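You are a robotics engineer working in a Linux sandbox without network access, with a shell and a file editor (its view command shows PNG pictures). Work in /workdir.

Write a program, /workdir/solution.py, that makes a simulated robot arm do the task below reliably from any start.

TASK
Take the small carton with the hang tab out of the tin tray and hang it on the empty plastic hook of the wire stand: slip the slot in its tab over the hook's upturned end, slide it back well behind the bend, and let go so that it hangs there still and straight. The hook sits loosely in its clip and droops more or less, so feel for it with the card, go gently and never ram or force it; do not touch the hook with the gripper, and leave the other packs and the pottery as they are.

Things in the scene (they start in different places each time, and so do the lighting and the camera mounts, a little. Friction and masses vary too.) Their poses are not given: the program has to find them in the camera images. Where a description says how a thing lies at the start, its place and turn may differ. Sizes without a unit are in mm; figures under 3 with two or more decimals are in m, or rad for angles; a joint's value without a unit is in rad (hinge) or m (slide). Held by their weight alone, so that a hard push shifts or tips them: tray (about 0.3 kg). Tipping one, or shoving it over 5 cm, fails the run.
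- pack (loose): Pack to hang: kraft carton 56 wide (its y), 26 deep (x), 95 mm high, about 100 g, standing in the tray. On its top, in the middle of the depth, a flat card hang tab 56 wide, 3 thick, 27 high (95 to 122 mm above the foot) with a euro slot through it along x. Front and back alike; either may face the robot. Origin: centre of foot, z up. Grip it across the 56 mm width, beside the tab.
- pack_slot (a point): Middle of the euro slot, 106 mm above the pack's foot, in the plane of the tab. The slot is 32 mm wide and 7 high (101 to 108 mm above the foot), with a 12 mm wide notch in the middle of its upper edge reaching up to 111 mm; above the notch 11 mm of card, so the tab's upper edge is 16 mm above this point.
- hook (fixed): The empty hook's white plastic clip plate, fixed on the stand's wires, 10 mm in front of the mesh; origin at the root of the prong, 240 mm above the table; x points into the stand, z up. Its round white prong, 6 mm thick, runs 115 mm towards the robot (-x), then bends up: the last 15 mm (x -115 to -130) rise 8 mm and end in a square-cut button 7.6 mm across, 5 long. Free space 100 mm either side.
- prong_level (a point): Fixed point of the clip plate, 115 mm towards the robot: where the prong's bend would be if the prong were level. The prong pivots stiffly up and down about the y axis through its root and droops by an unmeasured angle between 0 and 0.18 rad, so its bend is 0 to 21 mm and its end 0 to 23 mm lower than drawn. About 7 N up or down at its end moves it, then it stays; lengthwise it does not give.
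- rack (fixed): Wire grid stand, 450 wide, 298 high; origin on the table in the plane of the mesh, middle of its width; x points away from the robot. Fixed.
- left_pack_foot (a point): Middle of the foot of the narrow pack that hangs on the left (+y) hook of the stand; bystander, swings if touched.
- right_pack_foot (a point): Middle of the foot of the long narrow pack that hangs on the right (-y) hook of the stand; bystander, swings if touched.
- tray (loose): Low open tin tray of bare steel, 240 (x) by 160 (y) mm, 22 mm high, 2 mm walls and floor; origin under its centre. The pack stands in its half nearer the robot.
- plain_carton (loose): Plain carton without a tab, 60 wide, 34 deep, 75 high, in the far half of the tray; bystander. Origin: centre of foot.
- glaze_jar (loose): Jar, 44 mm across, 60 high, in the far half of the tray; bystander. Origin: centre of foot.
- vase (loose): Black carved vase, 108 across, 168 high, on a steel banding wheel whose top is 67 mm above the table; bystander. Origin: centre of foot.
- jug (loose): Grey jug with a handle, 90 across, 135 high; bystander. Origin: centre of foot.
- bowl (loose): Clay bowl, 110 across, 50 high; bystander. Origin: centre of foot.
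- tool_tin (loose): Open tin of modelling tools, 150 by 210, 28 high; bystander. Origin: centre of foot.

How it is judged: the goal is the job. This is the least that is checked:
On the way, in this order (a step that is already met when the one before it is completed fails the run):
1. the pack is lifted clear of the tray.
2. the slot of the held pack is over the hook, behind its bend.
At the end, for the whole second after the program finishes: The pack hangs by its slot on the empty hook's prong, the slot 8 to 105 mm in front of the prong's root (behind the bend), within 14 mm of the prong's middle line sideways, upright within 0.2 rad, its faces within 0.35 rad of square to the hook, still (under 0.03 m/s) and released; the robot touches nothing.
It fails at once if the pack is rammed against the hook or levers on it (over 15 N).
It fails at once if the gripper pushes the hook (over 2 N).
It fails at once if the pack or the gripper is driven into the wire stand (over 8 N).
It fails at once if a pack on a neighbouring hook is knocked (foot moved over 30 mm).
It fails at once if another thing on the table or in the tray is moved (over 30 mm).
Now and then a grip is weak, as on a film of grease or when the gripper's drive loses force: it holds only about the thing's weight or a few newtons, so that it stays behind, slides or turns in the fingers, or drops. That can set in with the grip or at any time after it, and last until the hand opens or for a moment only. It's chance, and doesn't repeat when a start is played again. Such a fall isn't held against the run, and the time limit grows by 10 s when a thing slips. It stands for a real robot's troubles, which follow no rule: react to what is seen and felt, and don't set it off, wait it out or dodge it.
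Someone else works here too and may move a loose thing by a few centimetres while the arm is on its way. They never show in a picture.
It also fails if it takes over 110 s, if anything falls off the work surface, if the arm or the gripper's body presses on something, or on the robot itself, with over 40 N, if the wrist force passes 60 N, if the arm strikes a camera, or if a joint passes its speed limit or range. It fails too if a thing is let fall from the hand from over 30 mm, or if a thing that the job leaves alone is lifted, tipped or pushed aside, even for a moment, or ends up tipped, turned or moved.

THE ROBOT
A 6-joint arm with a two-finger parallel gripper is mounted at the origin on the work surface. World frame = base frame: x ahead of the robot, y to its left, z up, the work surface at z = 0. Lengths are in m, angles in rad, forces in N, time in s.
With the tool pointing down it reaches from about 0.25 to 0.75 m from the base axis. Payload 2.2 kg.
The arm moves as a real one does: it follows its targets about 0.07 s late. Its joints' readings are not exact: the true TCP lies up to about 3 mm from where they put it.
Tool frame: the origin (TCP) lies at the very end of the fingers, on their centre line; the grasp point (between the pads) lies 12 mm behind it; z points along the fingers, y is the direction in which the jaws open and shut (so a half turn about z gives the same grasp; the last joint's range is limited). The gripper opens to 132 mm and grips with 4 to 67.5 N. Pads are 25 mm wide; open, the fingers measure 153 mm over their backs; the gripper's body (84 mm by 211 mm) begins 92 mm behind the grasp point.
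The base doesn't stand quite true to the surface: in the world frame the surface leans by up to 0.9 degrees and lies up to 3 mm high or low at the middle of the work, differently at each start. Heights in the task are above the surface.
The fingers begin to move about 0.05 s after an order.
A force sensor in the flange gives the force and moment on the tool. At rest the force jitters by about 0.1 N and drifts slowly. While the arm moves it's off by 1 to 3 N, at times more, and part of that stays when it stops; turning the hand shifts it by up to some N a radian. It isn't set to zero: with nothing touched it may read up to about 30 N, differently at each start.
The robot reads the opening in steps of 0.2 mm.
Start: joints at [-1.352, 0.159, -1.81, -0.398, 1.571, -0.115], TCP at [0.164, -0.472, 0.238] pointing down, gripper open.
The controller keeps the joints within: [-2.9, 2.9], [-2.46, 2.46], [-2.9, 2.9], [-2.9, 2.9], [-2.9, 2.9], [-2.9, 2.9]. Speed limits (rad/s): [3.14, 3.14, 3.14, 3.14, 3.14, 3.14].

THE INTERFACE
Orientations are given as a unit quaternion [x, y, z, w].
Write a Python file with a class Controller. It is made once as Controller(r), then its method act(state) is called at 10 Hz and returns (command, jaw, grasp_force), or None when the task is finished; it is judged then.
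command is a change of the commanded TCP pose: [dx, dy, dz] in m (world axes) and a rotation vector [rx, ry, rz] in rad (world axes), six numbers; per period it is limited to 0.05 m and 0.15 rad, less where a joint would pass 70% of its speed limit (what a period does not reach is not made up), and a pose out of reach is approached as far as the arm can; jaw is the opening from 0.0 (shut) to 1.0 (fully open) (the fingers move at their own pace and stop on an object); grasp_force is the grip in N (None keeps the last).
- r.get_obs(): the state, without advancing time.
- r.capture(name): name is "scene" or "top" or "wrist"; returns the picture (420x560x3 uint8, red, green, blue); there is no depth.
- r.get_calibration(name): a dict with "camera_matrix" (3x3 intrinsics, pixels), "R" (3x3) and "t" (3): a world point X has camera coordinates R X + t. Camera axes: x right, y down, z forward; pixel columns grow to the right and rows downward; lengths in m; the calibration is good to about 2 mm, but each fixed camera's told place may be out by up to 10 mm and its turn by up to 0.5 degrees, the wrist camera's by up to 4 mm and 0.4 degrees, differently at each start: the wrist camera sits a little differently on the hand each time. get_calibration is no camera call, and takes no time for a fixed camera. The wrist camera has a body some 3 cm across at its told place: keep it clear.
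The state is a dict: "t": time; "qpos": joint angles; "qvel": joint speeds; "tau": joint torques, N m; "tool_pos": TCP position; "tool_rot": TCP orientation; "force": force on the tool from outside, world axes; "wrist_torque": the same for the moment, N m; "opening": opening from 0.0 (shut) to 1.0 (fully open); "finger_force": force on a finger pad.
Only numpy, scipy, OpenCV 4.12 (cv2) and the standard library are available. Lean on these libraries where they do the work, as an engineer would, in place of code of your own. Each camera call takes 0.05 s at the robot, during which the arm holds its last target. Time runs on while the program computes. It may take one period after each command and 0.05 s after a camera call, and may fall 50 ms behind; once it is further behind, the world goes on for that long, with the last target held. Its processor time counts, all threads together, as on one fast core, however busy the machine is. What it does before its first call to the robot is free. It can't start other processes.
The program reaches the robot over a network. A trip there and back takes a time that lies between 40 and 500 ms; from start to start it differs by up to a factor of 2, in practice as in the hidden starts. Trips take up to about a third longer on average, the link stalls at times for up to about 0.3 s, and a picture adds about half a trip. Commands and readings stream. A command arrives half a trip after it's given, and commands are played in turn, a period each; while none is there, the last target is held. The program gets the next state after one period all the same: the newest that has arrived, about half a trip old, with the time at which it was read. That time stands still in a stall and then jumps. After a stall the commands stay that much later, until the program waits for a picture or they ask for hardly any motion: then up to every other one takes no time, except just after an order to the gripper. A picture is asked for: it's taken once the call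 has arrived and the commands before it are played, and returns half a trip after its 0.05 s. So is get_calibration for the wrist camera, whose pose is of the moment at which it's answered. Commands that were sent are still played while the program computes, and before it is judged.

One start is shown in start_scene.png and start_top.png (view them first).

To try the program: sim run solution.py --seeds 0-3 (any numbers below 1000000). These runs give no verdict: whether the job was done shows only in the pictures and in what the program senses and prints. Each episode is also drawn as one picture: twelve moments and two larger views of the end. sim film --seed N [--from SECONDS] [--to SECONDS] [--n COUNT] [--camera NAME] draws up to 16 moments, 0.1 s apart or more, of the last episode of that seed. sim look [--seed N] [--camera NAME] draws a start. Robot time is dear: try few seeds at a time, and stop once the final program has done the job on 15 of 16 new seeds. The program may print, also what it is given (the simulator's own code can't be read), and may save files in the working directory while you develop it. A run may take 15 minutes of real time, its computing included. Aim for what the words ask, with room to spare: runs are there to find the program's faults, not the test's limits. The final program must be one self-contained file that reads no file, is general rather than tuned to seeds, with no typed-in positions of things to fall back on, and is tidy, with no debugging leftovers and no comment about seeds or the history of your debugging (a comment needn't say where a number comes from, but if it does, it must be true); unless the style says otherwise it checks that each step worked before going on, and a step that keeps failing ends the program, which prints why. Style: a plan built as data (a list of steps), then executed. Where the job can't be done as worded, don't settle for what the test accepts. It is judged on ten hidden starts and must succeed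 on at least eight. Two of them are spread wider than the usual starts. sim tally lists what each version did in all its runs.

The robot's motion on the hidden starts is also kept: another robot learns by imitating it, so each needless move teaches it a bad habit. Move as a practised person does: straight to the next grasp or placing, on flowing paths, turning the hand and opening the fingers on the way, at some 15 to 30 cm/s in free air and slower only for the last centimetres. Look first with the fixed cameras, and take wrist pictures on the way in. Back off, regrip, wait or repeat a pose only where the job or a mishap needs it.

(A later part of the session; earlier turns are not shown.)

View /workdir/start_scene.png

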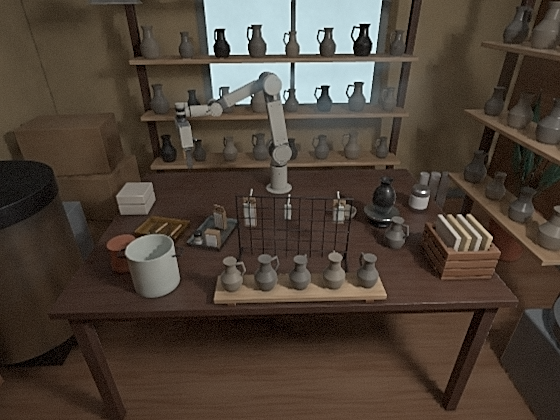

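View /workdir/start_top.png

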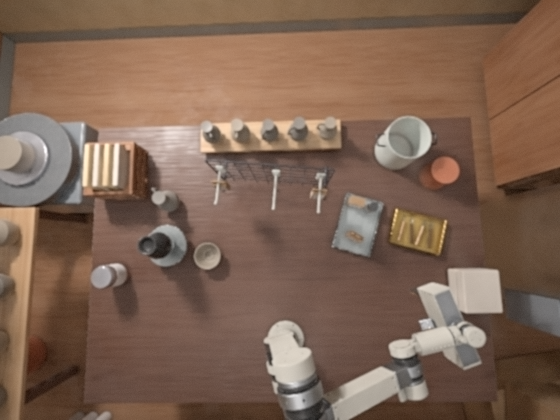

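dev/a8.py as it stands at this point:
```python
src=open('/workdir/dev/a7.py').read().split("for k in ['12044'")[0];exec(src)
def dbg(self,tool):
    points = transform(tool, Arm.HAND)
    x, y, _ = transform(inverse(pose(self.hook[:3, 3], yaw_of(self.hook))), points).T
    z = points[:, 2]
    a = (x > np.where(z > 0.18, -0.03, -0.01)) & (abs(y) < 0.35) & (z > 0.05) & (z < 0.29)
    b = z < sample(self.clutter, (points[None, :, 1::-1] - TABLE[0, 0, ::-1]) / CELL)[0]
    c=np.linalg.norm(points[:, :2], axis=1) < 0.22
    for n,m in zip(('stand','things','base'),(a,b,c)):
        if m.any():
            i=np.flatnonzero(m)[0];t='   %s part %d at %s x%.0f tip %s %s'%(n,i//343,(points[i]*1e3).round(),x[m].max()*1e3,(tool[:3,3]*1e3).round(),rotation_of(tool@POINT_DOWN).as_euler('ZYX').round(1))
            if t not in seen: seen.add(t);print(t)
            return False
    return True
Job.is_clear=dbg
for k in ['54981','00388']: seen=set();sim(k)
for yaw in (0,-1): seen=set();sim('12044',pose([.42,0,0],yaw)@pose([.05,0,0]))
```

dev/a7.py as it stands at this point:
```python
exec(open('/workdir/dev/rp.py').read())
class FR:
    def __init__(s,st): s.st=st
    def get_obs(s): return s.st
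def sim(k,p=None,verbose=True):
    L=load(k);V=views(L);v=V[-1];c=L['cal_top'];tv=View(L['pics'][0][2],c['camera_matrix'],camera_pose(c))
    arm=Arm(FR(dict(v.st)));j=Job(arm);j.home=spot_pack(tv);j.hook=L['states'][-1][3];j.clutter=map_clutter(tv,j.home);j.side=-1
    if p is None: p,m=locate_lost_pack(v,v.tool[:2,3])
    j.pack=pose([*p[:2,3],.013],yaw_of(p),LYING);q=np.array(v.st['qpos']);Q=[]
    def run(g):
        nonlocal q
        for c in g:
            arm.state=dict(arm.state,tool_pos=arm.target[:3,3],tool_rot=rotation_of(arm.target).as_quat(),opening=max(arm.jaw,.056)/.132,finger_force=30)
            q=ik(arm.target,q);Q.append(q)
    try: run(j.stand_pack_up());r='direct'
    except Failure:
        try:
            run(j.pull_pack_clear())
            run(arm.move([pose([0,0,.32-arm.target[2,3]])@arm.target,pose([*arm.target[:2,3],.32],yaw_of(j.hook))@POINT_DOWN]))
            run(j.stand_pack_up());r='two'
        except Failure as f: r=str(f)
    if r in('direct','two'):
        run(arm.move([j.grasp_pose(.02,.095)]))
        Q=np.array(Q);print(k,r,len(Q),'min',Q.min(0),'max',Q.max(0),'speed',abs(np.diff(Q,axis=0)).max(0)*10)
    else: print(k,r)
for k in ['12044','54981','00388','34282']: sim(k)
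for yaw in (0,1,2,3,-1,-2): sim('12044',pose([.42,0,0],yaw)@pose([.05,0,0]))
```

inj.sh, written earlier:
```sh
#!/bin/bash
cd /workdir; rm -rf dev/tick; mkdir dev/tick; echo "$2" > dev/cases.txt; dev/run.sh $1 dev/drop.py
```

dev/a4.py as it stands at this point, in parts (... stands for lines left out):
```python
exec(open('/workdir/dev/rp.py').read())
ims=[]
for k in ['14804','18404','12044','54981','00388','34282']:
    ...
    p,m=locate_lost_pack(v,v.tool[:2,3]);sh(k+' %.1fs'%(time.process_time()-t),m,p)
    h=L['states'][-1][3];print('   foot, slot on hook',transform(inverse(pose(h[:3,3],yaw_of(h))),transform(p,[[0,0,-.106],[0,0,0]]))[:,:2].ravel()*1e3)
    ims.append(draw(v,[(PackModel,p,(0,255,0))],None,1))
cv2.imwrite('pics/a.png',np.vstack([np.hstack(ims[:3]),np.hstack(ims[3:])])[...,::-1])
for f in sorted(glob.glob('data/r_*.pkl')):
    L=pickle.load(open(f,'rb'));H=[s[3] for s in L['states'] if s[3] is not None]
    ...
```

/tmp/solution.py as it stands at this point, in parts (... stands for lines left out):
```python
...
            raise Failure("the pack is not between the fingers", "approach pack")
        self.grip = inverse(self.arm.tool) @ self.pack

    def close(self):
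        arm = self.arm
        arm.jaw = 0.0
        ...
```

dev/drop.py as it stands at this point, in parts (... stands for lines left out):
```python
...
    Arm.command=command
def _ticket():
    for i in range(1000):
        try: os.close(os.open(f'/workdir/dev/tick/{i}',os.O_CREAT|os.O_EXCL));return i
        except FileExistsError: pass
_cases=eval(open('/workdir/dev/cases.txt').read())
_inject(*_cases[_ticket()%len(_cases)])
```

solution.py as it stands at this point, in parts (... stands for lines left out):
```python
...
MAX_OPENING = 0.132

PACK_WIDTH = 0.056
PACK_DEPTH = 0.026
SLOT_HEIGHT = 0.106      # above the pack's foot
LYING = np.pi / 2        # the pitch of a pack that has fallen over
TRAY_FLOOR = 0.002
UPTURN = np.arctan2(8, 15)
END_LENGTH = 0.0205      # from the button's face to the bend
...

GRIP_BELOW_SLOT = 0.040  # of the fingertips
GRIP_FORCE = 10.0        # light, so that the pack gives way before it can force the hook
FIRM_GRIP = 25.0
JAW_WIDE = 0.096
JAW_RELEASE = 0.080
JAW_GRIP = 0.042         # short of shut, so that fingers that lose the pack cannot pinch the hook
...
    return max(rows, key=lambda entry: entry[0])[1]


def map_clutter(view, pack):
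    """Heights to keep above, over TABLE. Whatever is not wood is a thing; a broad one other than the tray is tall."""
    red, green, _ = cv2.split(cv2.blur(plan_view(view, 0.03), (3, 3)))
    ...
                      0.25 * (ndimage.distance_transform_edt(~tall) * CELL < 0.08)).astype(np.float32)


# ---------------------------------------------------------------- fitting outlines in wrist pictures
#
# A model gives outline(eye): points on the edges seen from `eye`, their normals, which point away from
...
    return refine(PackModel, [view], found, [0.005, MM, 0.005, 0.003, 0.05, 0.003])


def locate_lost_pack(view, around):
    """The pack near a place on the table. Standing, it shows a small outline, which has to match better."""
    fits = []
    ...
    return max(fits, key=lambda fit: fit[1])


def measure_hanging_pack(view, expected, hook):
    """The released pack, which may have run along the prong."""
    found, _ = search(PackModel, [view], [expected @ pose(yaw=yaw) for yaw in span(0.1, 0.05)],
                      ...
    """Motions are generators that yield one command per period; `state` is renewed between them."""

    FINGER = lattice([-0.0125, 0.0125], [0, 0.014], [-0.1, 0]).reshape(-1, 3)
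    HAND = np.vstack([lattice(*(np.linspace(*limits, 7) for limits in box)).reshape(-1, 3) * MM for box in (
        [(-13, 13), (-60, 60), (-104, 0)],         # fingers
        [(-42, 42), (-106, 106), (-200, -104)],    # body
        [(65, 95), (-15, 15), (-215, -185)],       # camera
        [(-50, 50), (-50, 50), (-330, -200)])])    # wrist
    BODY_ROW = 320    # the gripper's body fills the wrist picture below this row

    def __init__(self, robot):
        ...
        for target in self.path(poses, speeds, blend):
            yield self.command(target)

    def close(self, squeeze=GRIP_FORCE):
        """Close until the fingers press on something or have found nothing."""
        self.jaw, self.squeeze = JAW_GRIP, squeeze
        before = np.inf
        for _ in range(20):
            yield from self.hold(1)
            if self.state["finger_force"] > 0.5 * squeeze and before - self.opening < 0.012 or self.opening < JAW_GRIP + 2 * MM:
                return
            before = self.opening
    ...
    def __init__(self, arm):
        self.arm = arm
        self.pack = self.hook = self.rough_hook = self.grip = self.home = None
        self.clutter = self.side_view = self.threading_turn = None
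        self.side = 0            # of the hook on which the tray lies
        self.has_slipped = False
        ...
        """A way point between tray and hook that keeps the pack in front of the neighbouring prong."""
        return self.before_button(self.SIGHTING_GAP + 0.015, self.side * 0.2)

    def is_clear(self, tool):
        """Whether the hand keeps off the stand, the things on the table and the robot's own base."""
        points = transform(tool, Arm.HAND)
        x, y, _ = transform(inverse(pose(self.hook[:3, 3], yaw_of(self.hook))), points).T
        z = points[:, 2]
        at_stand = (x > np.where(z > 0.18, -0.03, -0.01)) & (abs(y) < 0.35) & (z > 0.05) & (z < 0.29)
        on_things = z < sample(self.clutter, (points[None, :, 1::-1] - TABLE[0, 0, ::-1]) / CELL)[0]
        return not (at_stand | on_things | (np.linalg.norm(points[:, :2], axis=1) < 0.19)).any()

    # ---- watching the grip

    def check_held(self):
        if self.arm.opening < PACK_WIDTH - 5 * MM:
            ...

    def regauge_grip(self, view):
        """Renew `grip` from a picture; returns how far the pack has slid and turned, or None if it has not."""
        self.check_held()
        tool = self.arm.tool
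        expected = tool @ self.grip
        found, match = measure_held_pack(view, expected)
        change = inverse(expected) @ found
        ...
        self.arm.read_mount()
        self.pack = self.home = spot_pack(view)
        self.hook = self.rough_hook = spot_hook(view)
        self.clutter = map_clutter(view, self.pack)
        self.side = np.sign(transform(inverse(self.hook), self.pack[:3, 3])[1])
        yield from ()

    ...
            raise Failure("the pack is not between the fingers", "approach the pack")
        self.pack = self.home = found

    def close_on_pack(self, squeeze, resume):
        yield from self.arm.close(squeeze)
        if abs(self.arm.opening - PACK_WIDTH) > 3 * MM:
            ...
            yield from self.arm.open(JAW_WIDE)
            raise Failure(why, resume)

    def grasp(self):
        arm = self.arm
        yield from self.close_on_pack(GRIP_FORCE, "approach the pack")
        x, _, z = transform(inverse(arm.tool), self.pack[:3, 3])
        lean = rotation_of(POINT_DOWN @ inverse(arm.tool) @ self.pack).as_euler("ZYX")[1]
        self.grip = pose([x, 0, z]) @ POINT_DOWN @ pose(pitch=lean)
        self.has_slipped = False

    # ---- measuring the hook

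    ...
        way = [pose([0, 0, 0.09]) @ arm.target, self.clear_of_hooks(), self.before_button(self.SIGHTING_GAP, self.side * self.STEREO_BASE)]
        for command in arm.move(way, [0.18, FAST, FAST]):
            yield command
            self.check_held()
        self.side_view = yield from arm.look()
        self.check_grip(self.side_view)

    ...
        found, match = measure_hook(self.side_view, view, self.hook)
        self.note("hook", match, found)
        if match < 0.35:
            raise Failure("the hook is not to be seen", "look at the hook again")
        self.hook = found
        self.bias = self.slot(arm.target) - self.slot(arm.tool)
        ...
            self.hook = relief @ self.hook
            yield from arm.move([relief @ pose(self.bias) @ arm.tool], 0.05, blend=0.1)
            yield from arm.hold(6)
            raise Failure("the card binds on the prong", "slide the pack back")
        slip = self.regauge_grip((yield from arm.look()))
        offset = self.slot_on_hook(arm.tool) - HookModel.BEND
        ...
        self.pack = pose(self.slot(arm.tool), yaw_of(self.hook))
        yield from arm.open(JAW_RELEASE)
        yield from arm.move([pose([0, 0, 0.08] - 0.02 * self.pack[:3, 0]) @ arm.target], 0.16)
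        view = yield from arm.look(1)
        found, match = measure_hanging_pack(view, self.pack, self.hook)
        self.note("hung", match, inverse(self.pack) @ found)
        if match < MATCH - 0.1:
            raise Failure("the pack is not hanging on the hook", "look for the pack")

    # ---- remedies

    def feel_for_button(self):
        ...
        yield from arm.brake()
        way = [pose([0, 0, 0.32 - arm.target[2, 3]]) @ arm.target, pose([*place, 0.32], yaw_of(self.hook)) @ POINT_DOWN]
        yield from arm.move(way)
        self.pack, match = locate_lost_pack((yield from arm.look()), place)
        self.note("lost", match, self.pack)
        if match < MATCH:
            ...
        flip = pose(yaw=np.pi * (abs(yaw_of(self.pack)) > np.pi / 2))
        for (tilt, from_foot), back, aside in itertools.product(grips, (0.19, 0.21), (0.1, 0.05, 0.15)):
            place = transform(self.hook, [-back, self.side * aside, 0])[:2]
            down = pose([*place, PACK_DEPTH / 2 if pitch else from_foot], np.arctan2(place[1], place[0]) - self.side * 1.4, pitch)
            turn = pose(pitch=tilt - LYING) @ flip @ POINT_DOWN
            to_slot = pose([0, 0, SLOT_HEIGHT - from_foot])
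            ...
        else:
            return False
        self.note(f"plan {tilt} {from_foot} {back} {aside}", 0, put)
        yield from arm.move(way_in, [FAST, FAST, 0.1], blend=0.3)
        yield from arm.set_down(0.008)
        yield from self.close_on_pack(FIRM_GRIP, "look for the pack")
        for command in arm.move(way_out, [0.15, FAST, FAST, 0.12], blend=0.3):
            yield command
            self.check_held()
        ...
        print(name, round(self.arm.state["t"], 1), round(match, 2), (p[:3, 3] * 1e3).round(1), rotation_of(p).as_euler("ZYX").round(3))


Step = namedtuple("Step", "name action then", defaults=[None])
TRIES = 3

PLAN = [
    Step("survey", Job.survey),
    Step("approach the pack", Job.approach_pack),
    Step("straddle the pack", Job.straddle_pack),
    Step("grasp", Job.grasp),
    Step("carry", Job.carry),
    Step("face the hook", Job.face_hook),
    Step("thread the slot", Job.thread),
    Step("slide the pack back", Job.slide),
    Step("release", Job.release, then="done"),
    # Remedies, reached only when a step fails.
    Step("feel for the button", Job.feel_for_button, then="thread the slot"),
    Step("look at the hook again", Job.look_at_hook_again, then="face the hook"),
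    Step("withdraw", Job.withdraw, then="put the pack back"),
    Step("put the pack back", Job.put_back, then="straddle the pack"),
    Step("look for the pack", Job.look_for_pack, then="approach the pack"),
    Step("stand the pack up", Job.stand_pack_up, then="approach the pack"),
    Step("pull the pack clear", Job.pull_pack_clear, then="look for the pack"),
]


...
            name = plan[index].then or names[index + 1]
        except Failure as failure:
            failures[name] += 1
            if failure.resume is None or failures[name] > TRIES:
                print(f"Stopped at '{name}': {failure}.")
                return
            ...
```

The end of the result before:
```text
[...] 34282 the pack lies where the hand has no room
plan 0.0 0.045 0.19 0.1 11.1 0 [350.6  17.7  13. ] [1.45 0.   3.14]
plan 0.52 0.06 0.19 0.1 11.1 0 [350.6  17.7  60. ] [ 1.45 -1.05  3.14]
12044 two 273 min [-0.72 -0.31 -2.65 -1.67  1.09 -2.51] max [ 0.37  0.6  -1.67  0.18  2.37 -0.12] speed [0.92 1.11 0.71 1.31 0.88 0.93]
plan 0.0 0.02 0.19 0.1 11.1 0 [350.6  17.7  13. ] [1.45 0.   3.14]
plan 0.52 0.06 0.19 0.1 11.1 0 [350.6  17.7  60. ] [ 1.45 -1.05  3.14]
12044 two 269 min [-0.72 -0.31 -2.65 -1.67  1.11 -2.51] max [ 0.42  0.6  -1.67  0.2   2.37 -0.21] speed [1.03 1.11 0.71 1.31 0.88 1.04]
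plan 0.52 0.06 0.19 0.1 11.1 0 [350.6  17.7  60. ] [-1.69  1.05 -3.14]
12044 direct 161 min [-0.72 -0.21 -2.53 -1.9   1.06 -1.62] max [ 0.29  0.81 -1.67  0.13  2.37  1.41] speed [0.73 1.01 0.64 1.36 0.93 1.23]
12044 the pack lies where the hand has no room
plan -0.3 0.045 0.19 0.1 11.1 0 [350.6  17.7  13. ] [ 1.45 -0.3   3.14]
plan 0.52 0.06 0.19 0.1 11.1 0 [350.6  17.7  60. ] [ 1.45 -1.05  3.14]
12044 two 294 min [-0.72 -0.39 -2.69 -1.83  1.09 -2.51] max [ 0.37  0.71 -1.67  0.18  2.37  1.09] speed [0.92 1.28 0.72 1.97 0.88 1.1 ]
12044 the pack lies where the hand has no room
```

```bash
cd /workdir && sed -i 's/< 0.22/< 0.19/' dev/a8.py && sed -i "s/^for yaw in (0,-1).*/for yaw in (3,-2): seen=set();sim('12044',pose([.42,0,0],yaw)@pose([.05,0,0]))/" dev/a8.py && python3 dev/a8.py | awk '{k=$1 $3 $(NF-2) $(NF-1)} k!=p {print} {p=k}'
```

```text
   stand part 0 at [536.  83. 282.] x53 tip [536.  22. 275.] [-0.2  0.5 -0. ]
   stand part 0 at [488.  92. 286.] x-13 tip [477.  33. 286.] [-0.2 -0.  -0. ]
   stand part 1 at [499. 136. 282.] x-3 tip [452.  37. 162.] [-0.2  0.  -0. ]
   stand part 1 at [489. 138. 183.] x-13 tip [460.  36.  71.] [-0.2 -0.3 -0. ]
   stand part 2 at [483.  47. 276.] x-12 tip [462.  36.  67.] [-0.2 -0.3 -0. ]
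   stand part 1 at [490. 138. 180.] x-12 tip [461.  36.  69.] [-0.2 -0.3 -0. ]
   stand part 2 at [482.  47. 252.] x-30 tip [443.  39.  47.] [-0.2 -0.3 -0. ]
   base part 3 at [189.  19. 437.] x-321 tip [322.  42. 127.] [ 0.5 -0.2 -0. ]
   base part 1 at [177.  55. 283.] x-332 tip [325.  92. 110.] [ 1.  -0.4 -0. ]
   base part 3 at [185. -21. 437.] x-322 tip [319.  -8. 127.] [ 0.5 -0.2 -0. ]
   base part 3 at [185.  37. 538.] x-325 tip [406.  46. 282.] [-0.2 -0.5 -0. ]
54981 the pack lies where the hand has no room
   stand part 0 at [567. -14. 288.] x63 tip [530. -63. 294.] [-0.5  0.5 -0. ]
   stand part 0 at [493.  24. 283.] x12 tip [477. -36. 283.] [-0.5 -0.  -0. ]
   stand part 0 at [477.  32. 278.] x-12 tip [453. -23. 279.] [-0.5 -0.3 -0. ]
   stand part 1 at [476.  84. 266.] x-16 tip [431. -12. 158.] [-0.5 -0.3 -0. ]
   stand part 1 at [474.  85. 190.] x-30 tip [442. -18.  80.] [-0.5 -0.6 -0. ]
   base part 3 at [185. -40. 439.] x-319 tip [315. -64. 129.] [ 0.2 -0.2 -0. ]
   base part 1 at [179. -57. 292.] x-325 tip [ 315. -114.  115.] [ 0.4 -0.3 -0. ]
   base part 3 at [189. -17. 454.] x-315 tip [295. -64. 137.] [ 0.  -0.2 -0. ]
00388 the pack lies where the hand has no room
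   base part 3 at [177.  67. 568.] x-352 tip [375.   7. 304.] [-0.1 -0.5 -0. ]
   stand part 2 at [517.   1. 286.] x-16 tip [431.  -2.  96.] [-0.1 -0.  -0. ]
   stand part 1 at [512.  94. 275.] x-21 tip [456.  -5. 171.] [-0.1 -0.  -0. ]
   stand part 0 at [508.  48. 280.] x14 tip [457.  -5. 184.] [-0.1  0.3 -0. ]
   stand part 0 at [515.  47. 288.] x-23 tip [477.  -8. 266.] [-0.1  0.5 -0. ]
12044 the pack lies where the hand has no room
   stand part 2 at [509.  37. 286.] x-23 tip [351.  18. 148.] [ 0.   0.4 -0. ]
   stand part 2 at [517. -11. 288.] x-27 tip [331.  16. 146.] [-0.2  0.5 -0. ]
   stand part 1 at [515. -14. 287.] x-29 tip [336. -34. 143.] [-0.5  0.6 -0. ]
   stand part 1 at [521. -34. 287.] x-4 tip [425.  10. 167.] [ 1.1  0.  -0. ]
   stand part 1 at [529.  69. 289.] x24 tip [436.  34. 202.] [ 1.1  0.3 -0. ]
   stand part 0 at [508.  48. 274.] x27 tip [436.  34. 179.] [ 1.1  0.3 -0. ]
   stand part 1 at [529.  69. 288.] x24 tip [436.  34. 201.] [ 1.1  0.3 -0. ]
   stand part 0 at [508.  48. 286.] x-30 tip [446.  57. 273.] [ 1.1  0.3 -0. ]
   stand part 0 at [508.  48. 281.] x-26 tip [444.  53. 254.] [ 1.1  0.5 -0. ]
12044 the pack lies where the hand has no room
```

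```bash
cd /workdir && python3 - <<'E'
s=open('solution.py').read()
i=s.index('        at_stand = ');j=s.index('    # ---- watching the grip')
s=s[:i]+'''        at_stand = (x > np.where(z > 0.18, -0.03, -0.01)) & (abs(y) < 0.35) & (z > 0.05)
        at_base = np.linalg.norm(points[:, :2], axis=1) < 0.19
        on_things = z < sample(self.clutter, (points[None, :, 1::-1] - TABLE[0, 0, ::-1]) / CELL)[0]
        return not ((at_stand | at_base | on_things) & (z < 0.275)).any()

'''+s[j:]
open('solution.py','w').write(s)
E
python3 dev/a7.py
```

```text
12044 the pack lies where the hand has no room
54981 the pack lies where the hand has no room
00388 the pack lies where the hand has no room
34282 the pack lies where the hand has no room
plan 0.0 0.045 0.19 0.1 11.1 0 [350.6  17.7  13. ] [1.45 0.   3.14]
plan 0.52 0.06 0.19 0.1 11.1 0 [350.6  17.7  60. ] [ 1.45 -1.05  3.14]
12044 two 273 min [-0.72 -0.31 -2.65 -1.67  1.09 -2.51] max [ 0.37  0.6  -1.67  0.18  2.37 -0.12] speed [0.92 1.11 0.71 1.31 0.88 0.93]
plan 0.0 0.02 0.19 0.1 11.1 0 [350.6  17.7  13. ] [1.45 0.   3.14]
plan 0.52 0.06 0.19 0.1 11.1 0 [350.6  17.7  60. ] [ 1.45 -1.05  3.14]
12044 two 269 min [-0.72 -0.31 -2.65 -1.67  1.11 -2.51] max [ 0.42  0.6  -1.67  0.2   2.37 -0.21] speed [1.03 1.11 0.71 1.31 0.88 1.04]
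plan 0.52 0.06 0.19 0.1 11.1 0 [350.6  17.7  60. ] [-1.69  1.05 -3.14]
12044 direct 161 min [-0.72 -0.21 -2.53 -1.9   1.06 -1.62] max [ 0.29  0.81 -1.67  0.13  2.37  1.41] speed [0.73 1.01 0.64 1.36 0.93 1.23]
plan 0.52 0.06 0.19 0.1 11.1 0 [350.6  17.7  60. ] [-1.69  1.05 -3.14]
12044 direct 160 min [-0.72 -0.47 -2.99 -3.09  1.4  -1.62] max [-0.03  1.29 -1.68  0.13  2.37  0.63] speed [0.39 4.31 1.31 5.87 0.52 1.06]
plan -0.3 0.045 0.19 0.1 11.1 0 [350.6  17.7  13. ] [ 1.45 -0.3   3.14]
plan 0.52 0.06 0.19 0.1 11.1 0 [350.6  17.7  60. ] [ 1.45 -1.05  3.14]
12044 two 294 min [-0.72 -0.39 -2.69 -1.83  1.09 -2.51] max [ 0.37  0.71 -1.67  0.18  2.37  1.09] speed [0.92 1.28 0.72 1.97 0.88 1.1 ]
12044 the pack lies where the hand has no room
```

```bash
cd /workdir && python3 - <<'E'
s=open('solution.py').read()
s=s.replace('''        at_base = np.linalg.norm(points[:, :2], axis=1) < 0.19
''','')
s=s.replace('''        return not ((at_stand | at_base | on_things) & (z < 0.275)).any()
''','''        in_reach = np.linalg.norm(transform(tool, Arm.FLANGE)[:2]) > 0.255
        return in_reach and not ((at_stand | on_things) & (z < 0.275)).any()
''').replace("keeps off the stand, the things on the table and the robot's own base.","is within the arm's reach and keeps off the stand and the things on the table.")
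s=s.replace("    BODY_ROW = 320 ","    FLANGE = np.array([0, 0, -0.26])\n    BODY_ROW = 320 ")
open('solution.py','w').write(s)
s=open('dev/a8.py').read()
s=s.replace("(z < 0.29)","(z < 0.275)").replace("c=np.linalg.norm(points[:, :2], axis=1) < 0.19","c=np.full(len(z),np.linalg.norm(transform(tool, Arm.FLANGE)[:2]) < 0.255)")
open('dev/a8.py','w').write(s)
E
python3 dev/a8.py | awk '{k=$1 $3 $(NF-2) $(NF-1)} k!=p {print} {p=k}' | head -30
```

```text
   stand part 0 at [550.  80. 273.] x44 tip [536.  22. 275.] [-0.2  0.5 -0. ]
   stand part 0 at [488.  92. 261.] x-13 tip [477.  33. 261.] [-0.2  0.  -0. ]
   stand part 1 at [499. 136. 266.] x-3 tip [452.  37. 162.] [-0.2  0.  -0. ]
   stand part 1 at [489. 138. 183.] x-18 tip [460.  36.  71.] [-0.2 -0.3 -0. ]
   stand part 2 at [484.  47. 272.] x-12 tip [462.  36.  67.] [-0.2 -0.3 -0. ]
   stand part 1 at [490. 138. 180.] x-12 tip [461.  36.  69.] [-0.2 -0.3 -0. ]
   stand part 2 at [482.  47. 252.] x-30 tip [443.  39.  47.] [-0.2 -0.3 -0. ]
plan -0.55 0.045 0.19 0.1 13.1 0 [321.9  41.6  13. ] [ 1.53 -0.55 -3.14]
plan 0.52 0.06 0.19 0.1 13.1 0 [321.9  41.6  60. ] [ 1.53 -1.05  3.14]
54981 two 289 min [-0.69 -0.56 -2.82 -2.59  1.1  -2.56] max [ 0.47  1.12 -1.74  0.22  2.33  0.19] speed [0.99 2.28 1.07 3.38 0.88 1.22]
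   stand part 0 at [551.  -6. 275.] x64 tip [530. -63. 270.] [-0.5  0.5 -0. ]
   stand part 0 at [493.  24. 258.] x12 tip [477. -36. 258.] [-0.5  0.  -0. ]
   stand part 0 at [477.  32. 253.] x-12 tip [453. -23. 254.] [-0.5 -0.3 -0. ]
   stand part 1 at [476.  84. 266.] x-16 tip [431. -12. 158.] [-0.5 -0.3 -0. ]
   stand part 1 at [474.  85. 190.] x-30 tip [442. -18.  80.] [-0.5 -0.6 -0. ]
plan -0.55 0.02 0.19 0.1 14.0 0 [314.8 -64.   13. ] [ 1.2  -0.55  3.14]
   stand part 1 at [479.  66. 271.] x-25 tip [346.  15. 188.] [ 1.2  0.5 -0. ]
00388 the hand has no room beyond the tab
   base part 0 at [321.  75. 388.] x-141 tip [375.   7. 304.] [-0.1 -0.5 -0. ]
   stand part 2 at [517.   1. 272.] x-16 tip [431.  -2.  72.] [-0.1 -0.  -0. ]
   stand part 1 at [512.  94. 275.] x-21 tip [456.  -5. 171.] [-0.1 -0.  -0. ]
   stand part 1 at [542.  90. 271.] x9 tip [457.  -5. 184.] [-0.1  0.3 -0. ]
   stand part 0 at [508.  48. 272.] x-30 tip [482.  -9. 259.] [-0.1  0.3 -0. ]
   stand part 0 at [511.  48. 266.] x-23 tip [477.  -8. 241.] [-0.1  0.5 -0. ]
12044 the pack lies where the hand has no room
   stand part 2 at [516.  24. 274.] x-24 tip [351.  18. 147.] [-0.1  0.4 -0. ]
   stand part 2 at [519. -45. 272.] x-22 tip [356. -32. 147.] [-0.2  0.5 -0. ]
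   stand part 2 at [517. -45. 274.] x-30 tip [331.  16. 144.] [-0.4  0.6 -0. ]
   stand part 2 at [511.  36. 272.] x-28 tip [326.  65. 145.] [-0.2  0.5 -0. ]
   stand part 1 at [523. -68. 271.] x-27 tip [336. -34. 141.] [-0.8  0.7 -0. ]
```

```bash
cd /workdir && sed -i 's/np.arctan2(place\[1\], place\[0\]) - self.side \* 1.4/yaw_of(self.hook) - self.side * 1.5/; s/arm.move(way_in, \[FAST, FAST, 0.1\]/arm.move(way_in, [0.15, 0.12, 0.1]/; s/arm.move(way_out, \[0.15, FAST, FAST, 0.12\]/arm.move(way_out, 0.12/' solution.py && python3 dev/a7.py | grep -v ^plan;  dev/inj.sh 26-31 "[('carry',0,6,.06),('carry',12,4,.06),('carry',16,4,.06),('carry',21,4,.06),('face the hook',3,4,.06),('carry',19,4,.06)]"
```

```text
12044 the pack lies where the hand has no room
54981 two 314 min [-0.72 -0.56 -2.84 -2.59  1.11 -2.51] max [ 0.45  1.12 -1.74  0.24  2.37  0.19] speed [0.77 1.37 1.09 1.95 0.89 1.24]
00388 two 322 min [-0.91 -0.51 -2.79 -2.62  1.06 -2.72] max [ 0.27  1.13 -1.76  0.28  2.19  0.42] speed [0.75 1.31 0.87 1.9  0.78 1.18]
34282 the pack lies where the hand has no room
12044 two 331 min [-0.67 -0.41 -2.65 -1.67  1.07 -1.77] max [ 0.4   0.6  -1.67  0.19  2.3   1.99] speed [0.73 1.11 0.73 1.31 0.84 1.25]
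12044 two 328 min [-0.67 -0.41 -2.65 -1.67  1.08 -1.77] max [ 0.46  0.6  -1.67  0.19  2.3   2.05] speed [0.68 1.11 0.73 1.31 0.83 1.28]
12044 direct 173 min [-0.67 -0.21 -2.53 -1.9   1.06 -1.77] max [ 0.29  0.81 -1.67  0.19  2.3   1.41] speed [0.57 0.79 0.55 1.08 0.71 1.23]
12044 the pack lies where the hand has no room
12044 two 352 min [-0.67 -0.41 -2.67 -1.83  1.07 -1.95] max [ 0.4   0.71 -1.67  0.19  2.3   1.99] speed [0.73 1.04 0.71 1.25 0.84 1.25]
12044 the pack lies where the hand has no room
seed 26: ran (36.4 s, 2.52 s of it while the program computed)
  peaks (forces smoothed over 0.04 s; joint_speed as a share of its limit): {'wrist_N': 3.19, 'joint_speed': 0.26}
  printed:
    hover 4.2 0.72 [ 471.4 -315.1  104.9] [-0.063  0.008  0.   ]
    low 6.6 0.85 [ 471.7 -314.5  108. ] [-0.069  0.015 -0.003]
    inject carry 0 7.5167
    'carry': the pack has left the fingers; going on with 'look for the pack'.
    lost 11.5 0.59 [ 470.6 -315.   102.7] [-0.059  0.008  0.001]
    hover 15.0 0.58 [ 469.7 -313.1   99.7] [-0.062  0.023  0.012]
    low 17.4 0.85 [ 471.6 -314.3  107.8] [-0.073  0.016 -0.002]
    grip 21.7 0.8 [ 0.2  0.3 -0. ] [-0.002 -0.009 -0.002]
    grip 23.8 0.86 [-0.   0.1 -0. ] [-0.001 -0.    -0.002]
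    hook 23.8 0.62 [529.4 127.9 245.6] [-0.061 -0.014  0.001]
    grip 32.2 0.73 [-0.1  0.1 -0. ] [-0.     0.008 -0.002]
    hung 34.9 0.71 [0.9 0.9 0.1] [-0.015  0.001 -0.005]
    The pack hangs on the hook.
    log 54981
seed 27: ran (54.81 s, 8.0 s of it while the program computed)
  peaks (forces smoothed over 0.04 s; joint_speed as a share of its limit): {'wrist_N': 2.58, 'joint_speed': 0.42}
  printed:
    hover 4.0 0.94 [ 495.1 -233.4  106.2] [-0.566 -0.     0.006]
    low 6.2 0.96 [ 493.8 -232.2  106.6] [-0.572  0.004  0.008]
    inject carry 21 8.9333
    grip 10.0 0.09 [ 1.2  2.9 -0. ] [ 0.001 -0.01   0.   ]
    slip 10.0 0.15 [12.7  0.  -6. ] [0.    0.399 0.   ]
    'carry': the pack is slipping in the fingers; going on with 'put the pack back'.
    'put the pack back': the pack has left the fingers; going on with 'look for the pack'.
    lost 12.9 0.68 [291.6 166.8 106.4] [ 1.241  0.    -0.   ]
    hover 16.7 0.12 [231.9 125.3 105.9] [1.246e+00 1.000e-03 1.000e-03]
    'approach the pack': the pack is not to be seen under the hand; going on with 'look for the pack'.
    lost 20.3 0.53 [143.2 264.7 106.6] [-1.466e+00  1.000e-03  0.000e+00]
    hover 24.6 0.22 [186.8 338.3 106. ] [-1.308e+00  4.000e-03 -1.000e-03]
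    'approach the pack': the pack is not to be seen under the hand; going on with 'look for the pack'.
    lost 28.7 0.59 [  1.3 407.8  13.4] [-1.292  1.57  -0.946]
    'look for the pack': the pack has fallen over; going on with 'stand the pack up'.
    plan 0.52 0.06 0.19 0.15 28.7 0 [355.9 -32.1  60. ] [ 1.605 -1.051  3.142]
    'stand the pack up': the fingers closed to 43 mm, not on the pack's width; going on with 'look for the pack'.
    lost 40.4 0.7 [-186.6  548.9   13.6] [-2.812  1.571 -2.487]
    'look for the pack': the pack has fallen over; going on with 'stand the pack up'.
    plan 0.52 0.06 0.19 0.15 40.4 0 [355.9 -32.1  60. ] [ 1.605 -1.051  3.142]
    'stand the pack up': the fingers closed to 42 mm, not on the pack's width; going on with 'look for the pack'.
    lost 52.0 0.39 [-365.8  686.    11.5] [1.466 1.571 1.85 ]
    Stopped at 'look for the pack': the pack is not to be seen standing or lying flat.
    log 12044
seed 28: ran (13.81 s, 2.16 s of it while the program computed)
  peaks (forces smoothed over 0.04 s; joint_speed as a share of its limit): {'wrist_N': 2.31, 'joint_speed': 0.36}
  printed:
    hover 3.8 0.82 [ 483.  -340.8  107.2] [ 0.332 -0.012 -0.006]
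    low 6.0 0.92 [ 481.3 -340.   107.1] [ 0.329 -0.015 -0.005]
    inject carry 12 7.825
    'carry': the pack has left the fingers; going on with 'look for the pack'.
    lost 11.0 0.62 [ 467.6 -192.5  106. ] [ 0.247 -0.008 -0.003]
    Stopped at 'look for the pack': the pack stands where the hand has no room.
    log 14804
seed 29: ran (14.84 s, 2.12 s of it while the program computed)
  peaks (forces smoothed over 0.04 s; joint_speed as a share of its limit): {'wrist_N': 3.08, 'joint_speed': 0.26}
  printed:
    hover 3.9 0.87 [ 461.9 -394.   113.3] [ 0.098 -0.005 -0.014]
    low 6.1 0.93 [ 461.5 -393.4  115.1] [ 0.09  -0.001 -0.014]
    inject carry 16 8.4167
    'carry': the pack has left the fingers; going on with 'look for the pack'.
    lost 12.0 0.36 [599.3   9.2  11.8] [ 2.522  1.571 -0.482]
    Stopped at 'look for the pack': the pack is not to be seen standing or lying flat.
    log 18404
seed 30: ran (17.43 s, 2.12 s of it while the program computed)
  peaks (forces smoothed over 0.04 s; joint_speed as a share of its limit): {'wrist_N': 1.97, 'joint_speed': 0.55}
  printed:
    hover 4.0 0.91 [ 406.6 -221.8  105.1] [-0.059 -0.005 -0.001]
    low 6.4 0.8 [ 406.  -221.7  105.7] [-0.061 -0.003 -0.004]
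    grip 10.0 0.85 [ 1.2  0.  -0. ] [-0.     0.02   0.002]
    inject face the hook 3 10.3333
    'face the hook': the pack has left the fingers; going on with 'look for the pack'.
    lost 14.5 0.99 [538.4 -91.6  11. ] [-2.479  1.568 -1.774]
    'look for the pack': the pack has fallen over; going on with 'stand the pack up'.
    'stand the pack up': the hand has no room beyond the tab; going on with 'pull the pack clear'.
    Stopped at 'pull the pack clear': the pack lies where the hand has no room.
    log 00388
seed 31: ran (15.17 s, 2.14 s of it while the program computed)
  peaks (forces smoothed over 0.04 s; joint_speed as a share of its limit): {'wrist_N': 3.61, 'joint_speed': 0.38}
  printed:
    hover 4.0 0.89 [ 503.5 -305.1  105.6] [-0.339 -0.008 -0.002]
    low 6.2 0.9 [ 503.1 -304.   106.8] [-0.343 -0.005  0.002]
    inject carry 19 8.8167
    'carry': the pack has left the fingers; going on with 'look for the pack'.
    lost 12.3 0.38 [513.8 120.9 107.3] [1.125 0.007 0.02 ]
    Stopped at 'look for the pack': the pack is not to be seen standing or lying flat.
    log 34282
seed 26 drawn, picture: /workdir/pics/film_54_26.png
seed 27 drawn, picture: /workdir/pics/film_54_27.png
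seed 28 drawn, picture: /workdir/pics/film_54_28.png
seed 29 drawn, picture: /workdir/pics/film_54_29.png
seed 30 drawn, picture: /workdir/pics/film_54_30.png
seed 31 drawn, picture: /workdir/pics/film_54_31.png
6 run
```

```bash
cd /workdir && cat > dev/a4.py <<'E'
exec(open('/workdir/dev/rp.py').read())
ims=[]
for k in ['54981','12044','14804','18404','00388','34282']:
    L=load(k);v=[v for v in views(L) if v.step=='look for the pack'][0]
    p,m=locate_lost_pack(v,v.tool[:2,3]);sh(k,m,p)
    ims.append(draw(v,[(PackModel,p,(0,255,0))],None,1))
cv2.imwrite('pics/a.png',np.vstack([np.hstack(ims[:3]),np.hstack(ims[3:])])[...,::-1])
E
OMP_NUM_THREADS=1 python3 dev/a4.py; mkdir -p data/lost; cp data/r_{54981,12044,14804,18404,00388,34282}.pkl data/lost/
```

View /workdir/pics/a.png

```text
  54981 0.59 [ 470.6 -315.   102.6] ['-0.058', '0.008', '0.001']
  12044 0.71 [290.9 167.  105.7] ['1.239', '0.001', '-0.000']
  14804 0.62 [ 467.6 -192.5  106. ] ['0.247', '-0.008', '-0.003']
  18404 0.35 [599.2   9.2  12. ] ['-0.850', '1.571', '2.430']
  00388 0.99 [538.4 -91.6  11. ] ['-2.477', '1.568', '-1.773']
  34282 0.37 [513.8 120.9 107.2] ['1.125', '0.006', '0.020']
```

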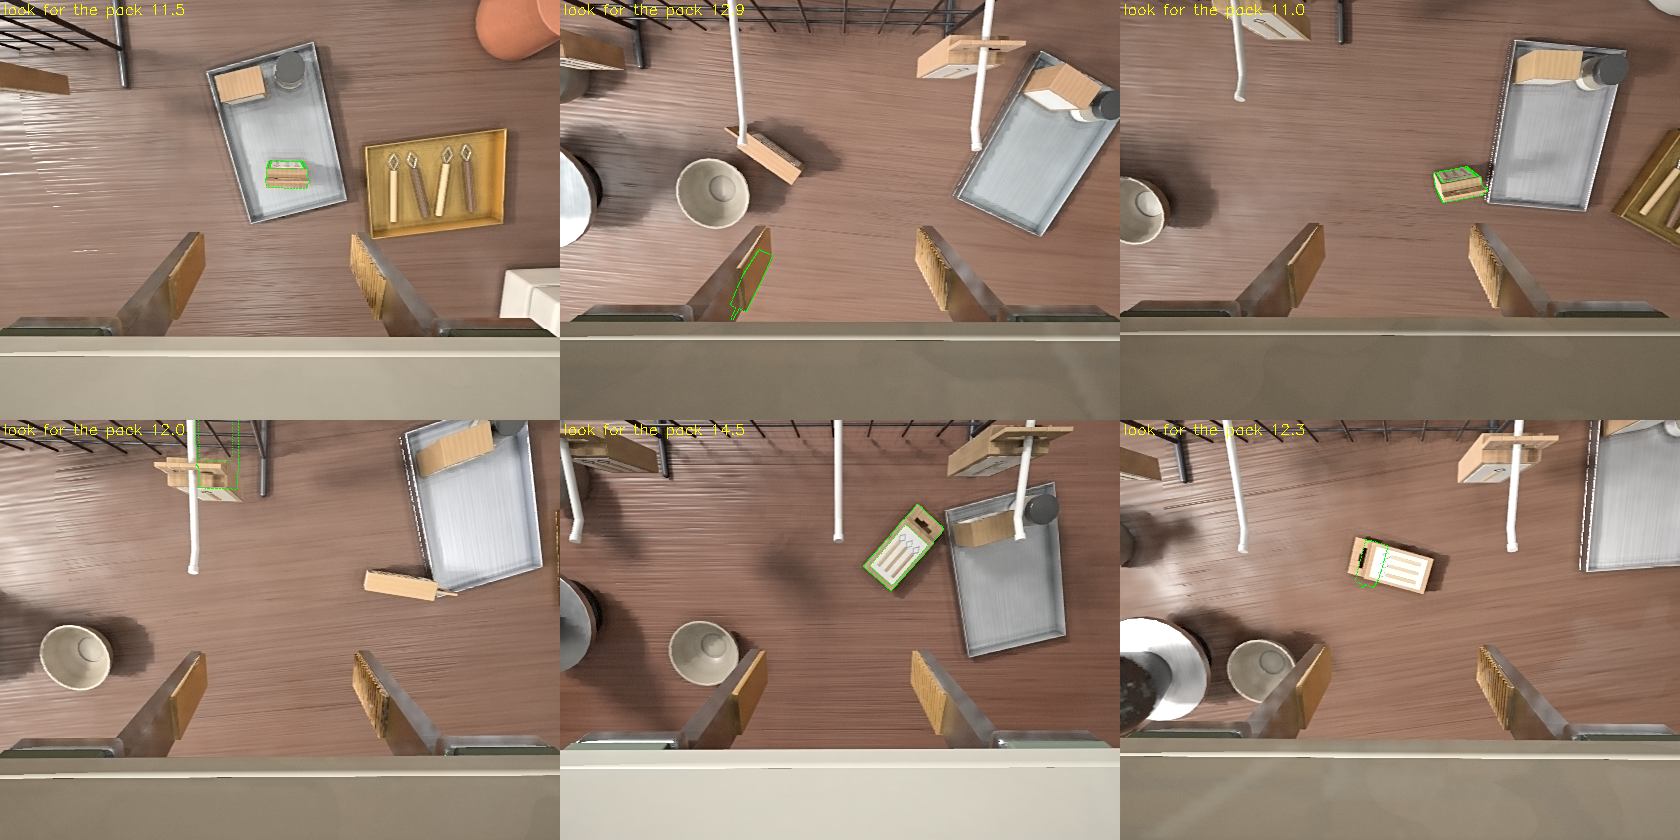

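```bash
cd /workdir && cp solution.py dev/v_with_lying.py && python3 - <<'E'
s=open('solution.py').read()
def rep(a,b):
    global s
    assert s.count(a)==1,(s.count(a),a)
    s=s.replace(a,b)
def between(a,b,new):
    global s
    i=s.index(a);j=s.index(b,i);s=s[:i]+new+s[j:]
between('def map_clutter','# ---------------------------------------------------------------- fitting','')
between('def locate_lost_pack','def measure_hanging_pack','''def locate_lost_pack(view, place):
    """The upright pack, turned any way, from high above a place on the table."""
    view.clear = cv2.erode(view.clear, np.ones((21, 21)))    # from up here a pad looks much like the pack
    found, _ = search(PackModel, [view], [pose([*place, SLOT_HEIGHT], yaw) for yaw in span(1.5, 0.25)],
                      lattice(span(0.15, 5 * MM), span(0.15, 5 * MM), [0.0]), 3 * MM)
    return locate_standing_pack(view, found, 9 * MM)


''')
rep('PACK_DEPTH = 0.026\n','');rep('LYING = np.pi / 2        # the pitch of a pack that has fallen over\n','')
rep('FIRM_GRIP = 25.0\n','FIRM_GRIP = 20.0\n')
between('    HAND = np.vstack','    BODY_ROW','''    BODY = lattice([-0.042, 0.042], [-0.106, 0.106], [-0.104]).reshape(-1, 3)
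''')
rep('def close(self, squeeze=GRIP_FORCE):','def close(self):');rep('JAW_GRIP, squeeze','JAW_GRIP, GRIP_FORCE');rep('> 0.5 * squeeze and','> 0.5 * GRIP_FORCE and')
rep('self.clutter = self.side_view','self.side_view');rep('        self.clutter = map_clutter(view, self.pack)\n','')
between('    def is_clear','    # ---- watching','''    def has_room(self, tool):
        """Whether the gripper and its camera keep in front of the prongs or beside the stand, on the tray's side."""
        hand = transform(tool, np.vstack([Arm.BODY, self.arm.mount[:3, 3]]))
        x, y, _ = transform(inverse(pose(self.hook[:3, 3], yaw_of(self.hook))), hand).T
        return np.all((self.side * y > -0.15) & ((x < -0.035) | (self.side * y > 0.3)))

''')
between('    def close_on_pack','        x, _, z = transform','''    def grasp(self):
        arm = self.arm
        yield from arm.close()
        if abs(arm.opening - PACK_WIDTH) > 3 * MM:
            why = f"the fingers closed to {arm.opening / MM:.0f} mm, not on the pack's width"
            yield from arm.open(JAW_WIDE)
            raise Failure(why, "approach the pack")
''')
between('        self.pack, match = locate_lost_pack','    def note','''        found, match = locate_lost_pack((yield from arm.look()), place)
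        self.note("lost", match, found)
        if match < MATCH + 0.15:
            raise Failure("the pack is not standing anywhere near; if it has fallen over, it must be stood up by hand")
        self.pack = found
        if np.linalg.norm((found - self.home)[:2, 3]) > 0.07 and not self.has_room(self.grasp_pose()):
            raise Failure("the pack stands where the hand has no room")

''')
rep('''    Step("stand the pack up", Job.stand_pack_up, then="approach the pack"),
    Step("pull the pack clear", Job.pull_pack_clear, then="look for the pack"),
''','')
rep('''Step = namedtuple("Step", "name action then", defaults=[None])
TRIES = 3
''','''# A step is followed by the next one unless `then` names another. It may fail `retries` times.
Step = namedtuple("Step", "name action then retries", defaults=[None, 3])
''')
rep('failures[name] > TRIES','failures[name] > plan[index].retries')
rep('Job.approach_pack),','Job.approach_pack, retries=1),')
rep('''        self.check_held()
        down = pose(self.home''','''        self.check_held()
        arm.squeeze = FIRM_GRIP
        down = pose(self.home''')
between('        view = yield from arm.look(1)\n        found, match = measure_hanging','    # ---- remedies','''        for _ in range(4):
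            found, match = measure_hanging_pack((yield from arm.look(1)), self.pack, self.hook)
            self.note("hung", match, inverse(self.pack) @ found)
            if match > MATCH and found[2, 2] > np.cos(0.1):
                return
        raise Failure("the pack is not seen to hang straight on the hook", "look for the pack")

''')
open('solution.py','w').write(s)
E
cat > dev/a4.py <<'E'
exec(open('/workdir/dev/rp.py').read())
for k in ['54981','12044','14804','18404','00388','34282']:
    L=load(k,'lost/')
    for v in [v for v in views(L) if v.step=='look for the pack']:
        p,m=locate_lost_pack(v,v.tool[:2,3]);sh(k,m,p)
E
OMP_NUM_THREADS=1 python3 dev/a4.py
cat > dev/fault.py <<'E'
import os
def _ticket():
    for i in range(1000):
        try: os.close(os.open(f'/workdir/dev/tick/{i}',os.O_CREAT|os.O_EXCL));return i
        except FileExistsError: pass
def _once(name,before=None,after=None):
    global PLAN
    done=[]
    def mk(st):
        def f(job):
            first=not done;done.append(1)
            if first and before: before(job)
            yield from st.action(job)
            if first and after: after(job)
        return st._replace(action=f)
    PLAN=[mk(s) if s.name==name else s for s in PLAN]
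def _set(attr,fn): return lambda j:setattr(j,attr,fn(getattr(j,attr)))
def _fail(to):
    def f(j): raise Failure('injected',to)
    return f
_case=eval(open('/workdir/dev/cases.txt').read());_case=_case[_ticket()%len(_case)];print('case',_case)
if _case=='small': _once('grasp',after=_set('grip',lambda g:g@pose([.001,0,.006],pitch=.06)))
if _case=='withdraw': _once('slide the pack back',after=_fail('withdraw'))
if _case=='hook': _once('face the hook',after=_fail('look at the hook again'))
if _case=='bind': _once('slide the pack back',before=_set('hook',lambda h:h@pose(pitch=-.08)))
if _case=='bind2': _once('slide the pack back',before=_set('hook',lambda h:h@pose(pitch=.09)))
if _case=='moved': _once('survey',after=_set('pack',lambda p:pose([.03,-.04,0])@p@pose(yaw=.3)))
if _case=='far': _once('survey',after=_set('pack',lambda p:pose([-.03,.09,0])@p))
if _case=='late': _once('approach the pack',after=_set('pack',lambda p:p@pose([-.025,.008,0])))
if _case=='high': _once('face the hook',after=_set('hook',lambda h:pose([0,0,.004])@h))
if _case=='low': _once('face the hook',after=_set('hook',lambda h:pose([0,0,-.004])@h))
E
sed 's/drop.py/fault.py/' dev/inj.sh > dev/flt.sh; chmod +x dev/flt.sh; dev/flt.sh 32-39 "['small','withdraw','hook','bind','moved','far','late','low']" | grep -v drawn
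```

```text
  54981 0.77 [ 471.2 -315.1  105.6] ['-0.052', '0.008', '-0.001']
  12044 0.47 [480.4 131.2 106. ] ['-0.456', '0.008', '0.001']
  12044 0.35 [422.6 160.4 105.8] ['-1.260', '0.004', '0.001']
  12044 0.35 [197.8 265.4 106. ] ['-0.655', '-0.001', '0.002']
  12044 0.43 [ 48.4 522.3 106.1] ['-1.836', '-0.001', '-0.003']
  12044 0.32 [-273.9  634.9  106. ] ['-1.778', '0.001', '0.001']
  14804 0.76 [ 467.6 -192.5  106.1] ['0.247', '-0.008', '-0.003']
  18404 0.23 [558.1 -77.4 106.1] ['2.033', '-0.001', '0.002']
  00388 0.41 [513.8   8.5 106.4] ['-0.549', '-0.001', '-0.002']
  34282 0.47 [513.8 123.7 106. ] ['1.028', '0.005', '0.014']
seed 32: ran (26.75 s, 0.84 s of it while the program computed)
  peaks (forces smoothed over 0.04 s; joint_speed as a share of its limit): {'wrist_N': 14.68, 'joint_speed': 0.4}
  printed:
    case bind
    hover 4.3 0.86 [ 424.1 -194.2  107.7] [ 0.507 -0.003 -0.004]
    low 6.5 0.91 [ 423.9 -192.8  110.6] [ 0.506  0.009 -0.005]
    grip 10.4 0.88 [0.1 0.3 0. ] [-0.002 -0.015  0.002]
    grip 12.3 0.87 [-0.1 -0.2 -0. ] [ 0.001  0.002 -0.002]
    hook 12.3 0.46 [536.6 197.5 238.1] [-0.139 -0.154  0.002]
    'slide the pack back': the card binds on the prong; going on with 'slide the pack back'.
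    'slide the pack back': the card binds on the prong; going on with 'slide the pack back'.
    'slide the pack back': the card binds on the prong; going on with 'slide the pack back'.
    Stopped at 'slide the pack back': the card binds on the prong.
    log 72659
seed 33: ran (23.92 s, 0.86 s of it while the program computed)
  peaks (forces smoothed over 0.04 s; joint_speed as a share of its limit): {'wrist_N': 13.02, 'joint_speed': 0.16}
  printed:
    case withdraw
    hover 4.2 0.88 [ 507.9 -339.7  107.3] [ 0.045  0.01  -0.001]
    low 6.6 0.93 [ 506.8 -339.   107.2] [ 0.039  0.016 -0.001]
    grip 11.2 0.98 [ 0.  -0.4  0. ] [-0.006 -0.007  0.001]
    grip 13.2 0.86 [0.  0.1 0. ] [-0.003 -0.001  0.001]
    hook 13.2 0.67 [560.6 194.2 228.2] [ 0.002 -0.111 -0.   ]
    grip 21.5 0.95 [ 0.  -0.1 -0. ] [-0.001  0.001 -0.   ]
    'slide the pack back': injected; going on with 'withdraw'.
    Stopped at 'withdraw': the pack is caught on the hook.
    log 43581
seed 34: ran (24.63 s, 1.32 s of it while the program computed)
  peaks (forces smoothed over 0.04 s; joint_speed as a share of its limit): {'wrist_N': 2.4, 'joint_speed': 0.43}
  printed:
    case small
    hover 4.4 0.84 [ 398.2 -292.6  106.1] [ 0.358 -0.002 -0.003]
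    low 6.8 0.87 [ 396.7 -291.7  103.9] [ 0.358 -0.001 -0.001]
    grip 10.8 0.77 [ 1.9  0.9 -0. ] [ 0.001 -0.03  -0.002]
    slip 10.8 0.88 [ -8.3   0.1 -50.4] [-0.     0.303 -0.   ]
    'carry': the pack is slipping in the fingers; going on with 'put the pack back'.
    low 17.9 0.32 [ 404.6 -293.7  107.7] [ 0.295 -0.003 -0.001]
    'straddle the pack': the pack is not between the fingers; going on with 'approach the pack'.
    hover 19.8 0.42 [ 401.2 -307.2  103.8] [ 0.711 -0.007  0.01 ]
    'approach the pack': the pack is not to be seen under the hand; going on with 'look for the pack'.
    lost 22.9 0.41 [ 395.8 -297.6  104.9] [-1.32   0.    -0.005]
    Stopped at 'look for the pack': the pack is not standing anywhere near; if it has fallen over, it must be stood up by hand.
    log 00581
seed 35: ran (29.32 s, 1.55 s of it while the program computed)
  peaks (forces smoothed over 0.04 s; joint_speed as a share of its limit): {'wrist_N': 4.12, 'joint_speed': 0.44}
  printed:
    case hook
    hover 4.4 0.89 [ 383.6 -249.1  103.2] [0.409 0.002 0.01 ]
    low 6.7 0.87 [ 384.4 -249.6  104.5] [0.408 0.013 0.006]
    grip 10.4 0.79 [-0.1 -1.1  0. ] [-0.    -0.002  0.001]
    grip 12.5 0.49 [-1.5  2.4  0. ] [ 0.001  0.003 -0.   ]
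    slip 12.5 0.65 [-11.4   0.7 -62.6] [0.    0.343 0.   ]
    'face the hook': the pack is slipping in the fingers; going on with 'put the pack back'.
    low 20.0 0.35 [ 376.5 -255.6   85.5] [ 0.443 -0.004 -0.04 ]
    'straddle the pack': the pack is not between the fingers; going on with 'approach the pack'.
    hover 21.9 0.29 [ 386.  -249.   104.1] [ 0.367  0.002 -0.025]
    'approach the pack': the pack is not to be seen under the hand; going on with 'look for the pack'.
    lost 24.8 0.76 [ 396.6 -263.5  106.7] [-0.977  0.01  -0.008]
    hover 27.6 0.41 [ 393.4 -261.6  104.7] [-1.029  0.033 -0.013]
    Stopped at 'approach the pack': the pack is not to be seen under the hand.
    log 36730
seed 36: ran (24.44 s, 0.86 s of it while the program computed)
  peaks (forces smoothed over 0.04 s; joint_speed as a share of its limit): {'wrist_N': 4.71, 'joint_speed': 0.35}
  printed:
    case moved
    hover 4.5 0.76 [ 391.7 -222.7  104.8] [0.394 0.008 0.017]
    low 6.9 0.96 [ 391.4 -223.1  108.9] [0.412 0.014 0.003]
    grip 10.7 0.74 [-0.4 -2.   0. ] [ 0.001 -0.002 -0.001]
    grip 12.6 0.76 [ 0.1  0.2 -0. ] [ 0.    -0.007 -0.001]
    hook 12.6 0.88 [484.9 187.5 235.7] [-0.069 -0.102  0.001]
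    grip 20.7 0.72 [-0.2  0.1 -0. ] [ 0.001  0.006 -0.002]
    hung 23.0 0.89 [1.6 0.2 0.4] [-0.005 -0.001 -0.014]
    The pack hangs on the hook.
    log 24752
seed 37: ran (35.73 s, 1.71 s of it while the program computed)
  peaks (forces smoothed over 0.04 s; joint_speed as a share of its limit): {'wrist_N': 12.7, 'joint_speed': 0.27}
  printed:
    case far
    hover 4.2 0.57 [ 475.2 -130.4  108.2] [ 0.093 -0.001  0.01 ]
    low 6.4 0.38 [ 458.8 -125.8   91.6] [-0.008  0.    -0.003]
    'straddle the pack': the pack is not between the fingers; going on with 'approach the pack'.
    hover 8.1 0.34 [ 509.2 -194.3  107.5] [-0.253 -0.002  0.009]
    'approach the pack': the pack is not to be seen under the hand; going on with 'look for the pack'.
    lost 10.9 0.74 [ 498.6 -239.1  104.5] [-0.239 -0.    -0.004]
    hover 13.2 0.92 [ 497.9 -237.5  106. ] [-0.25   0.002 -0.014]
    low 15.4 0.93 [ 497.2 -236.6  107.7] [-0.252  0.004 -0.015]
    grip 19.6 0.88 [ 0.2  0.3 -0. ] [-0.008 -0.007 -0.006]
    grip 21.6 0.96 [ 0.   0.2 -0. ] [-0.002 -0.002 -0.004]
    hook 21.6 0.56 [551.3 213.6 241.9] [-0.132 -0.003 -0.002]
    'slide the pack back': the card binds on the prong; going on with 'slide the pack back'.
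    'slide the pack back': the card binds on the prong; going on with 'slide the pack back'.
    'slide the pack back': the card binds on the prong; going on with 'slide the pack back'.
    grip 34.1 0.26 [-2.2  0.8  0. ] [ 0.007 -0.01   0.   ]
    slip 34.1 0.71 [-34.6   0.1 -12.9] [ 0.001 -0.801  0.002]
    Stopped at 'slide the pack back': the slot is not on the prong.
    log 01258
seed 38: ran (28.41 s, 1.12 s of it while the program computed)
  peaks (forces smoothed over 0.04 s; joint_speed as a share of its limit): {'wrist_N': 2.55, 'joint_speed': 0.23}
  printed:
    case late
    hover 3.9 0.77 [ 468.7 -378.7  108.4] [ 0.03  -0.005 -0.014]
    low 6.1 0.38 [ 450.1 -374.8  116.5] [ 0.019 -0.001 -0.001]
    'straddle the pack': the pack is not between the fingers; going on with 'approach the pack'.
    hover 7.9 0.75 [ 469.1 -379.2  107.9] [ 0.026  0.019 -0.011]
    low 10.4 0.76 [ 469.1 -377.3  111.6] [ 0.033  0.002 -0.014]
    grip 14.4 0.84 [-0.2 -0.8  0. ] [-0.005 -0.011  0.   ]
    grip 16.4 0.81 [-0.1 -0.   0. ] [-0.003 -0.002  0.   ]
    hook 16.4 0.88 [548.7  17.4 231. ] [-0.088 -0.154 -0.002]
    grip 24.6 0.83 [ 0.2 -0.1  0. ] [ 0.001 -0.    -0.   ]
    hung 26.9 0.89 [1.1 0.2 0. ] [ 0.008 -0.015  0.017]
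    The pack hangs on the hook.
    log 32986
seed 39: ran (30.8 s, 0.91 s of it while the program computed)
  peaks (forces smoothed over 0.04 s; joint_speed as a share of its limit): {'wrist_N': 6.05, 'joint_speed': 0.21}
  printed:
    case low
    hover 3.8 0.97 [ 511.  -311.3  105.1] [-0.182 -0.002  0.012]
    low 5.9 0.96 [ 510.5 -311.   104.8] [-0.181  0.002  0.012]
    grip 10.0 0.8 [ 0.2 -1.9 -0. ] [ 0.004 -0.004  0.001]
    grip 11.8 0.87 [ 0.  -0.1  0. ] [0.005 0.003 0.001]
    hook 11.8 0.84 [559.5 169.6 237.4] [ 0.089 -0.115  0.007]
    'thread the slot': the card met the button; going on with 'feel for the button'.
    grip 15.1 0.72 [ 1.1 -0.1 -0. ] [-0.004 -0.014 -0.001]
    FELT 20.1 3.83 [559.5 169.6 233.4] [ 0.089 -0.115  0.007]
    grip 27.2 0.69 [-0.2 -0.1 -0. ] [ 0.005 -0.004  0.   ]
    hung 29.3 0.72 [-2.1  1.1 -1.8] [ 0.057 -0.002  0.005]
    The pack hangs on the hook.
    log 67902
8 run
```

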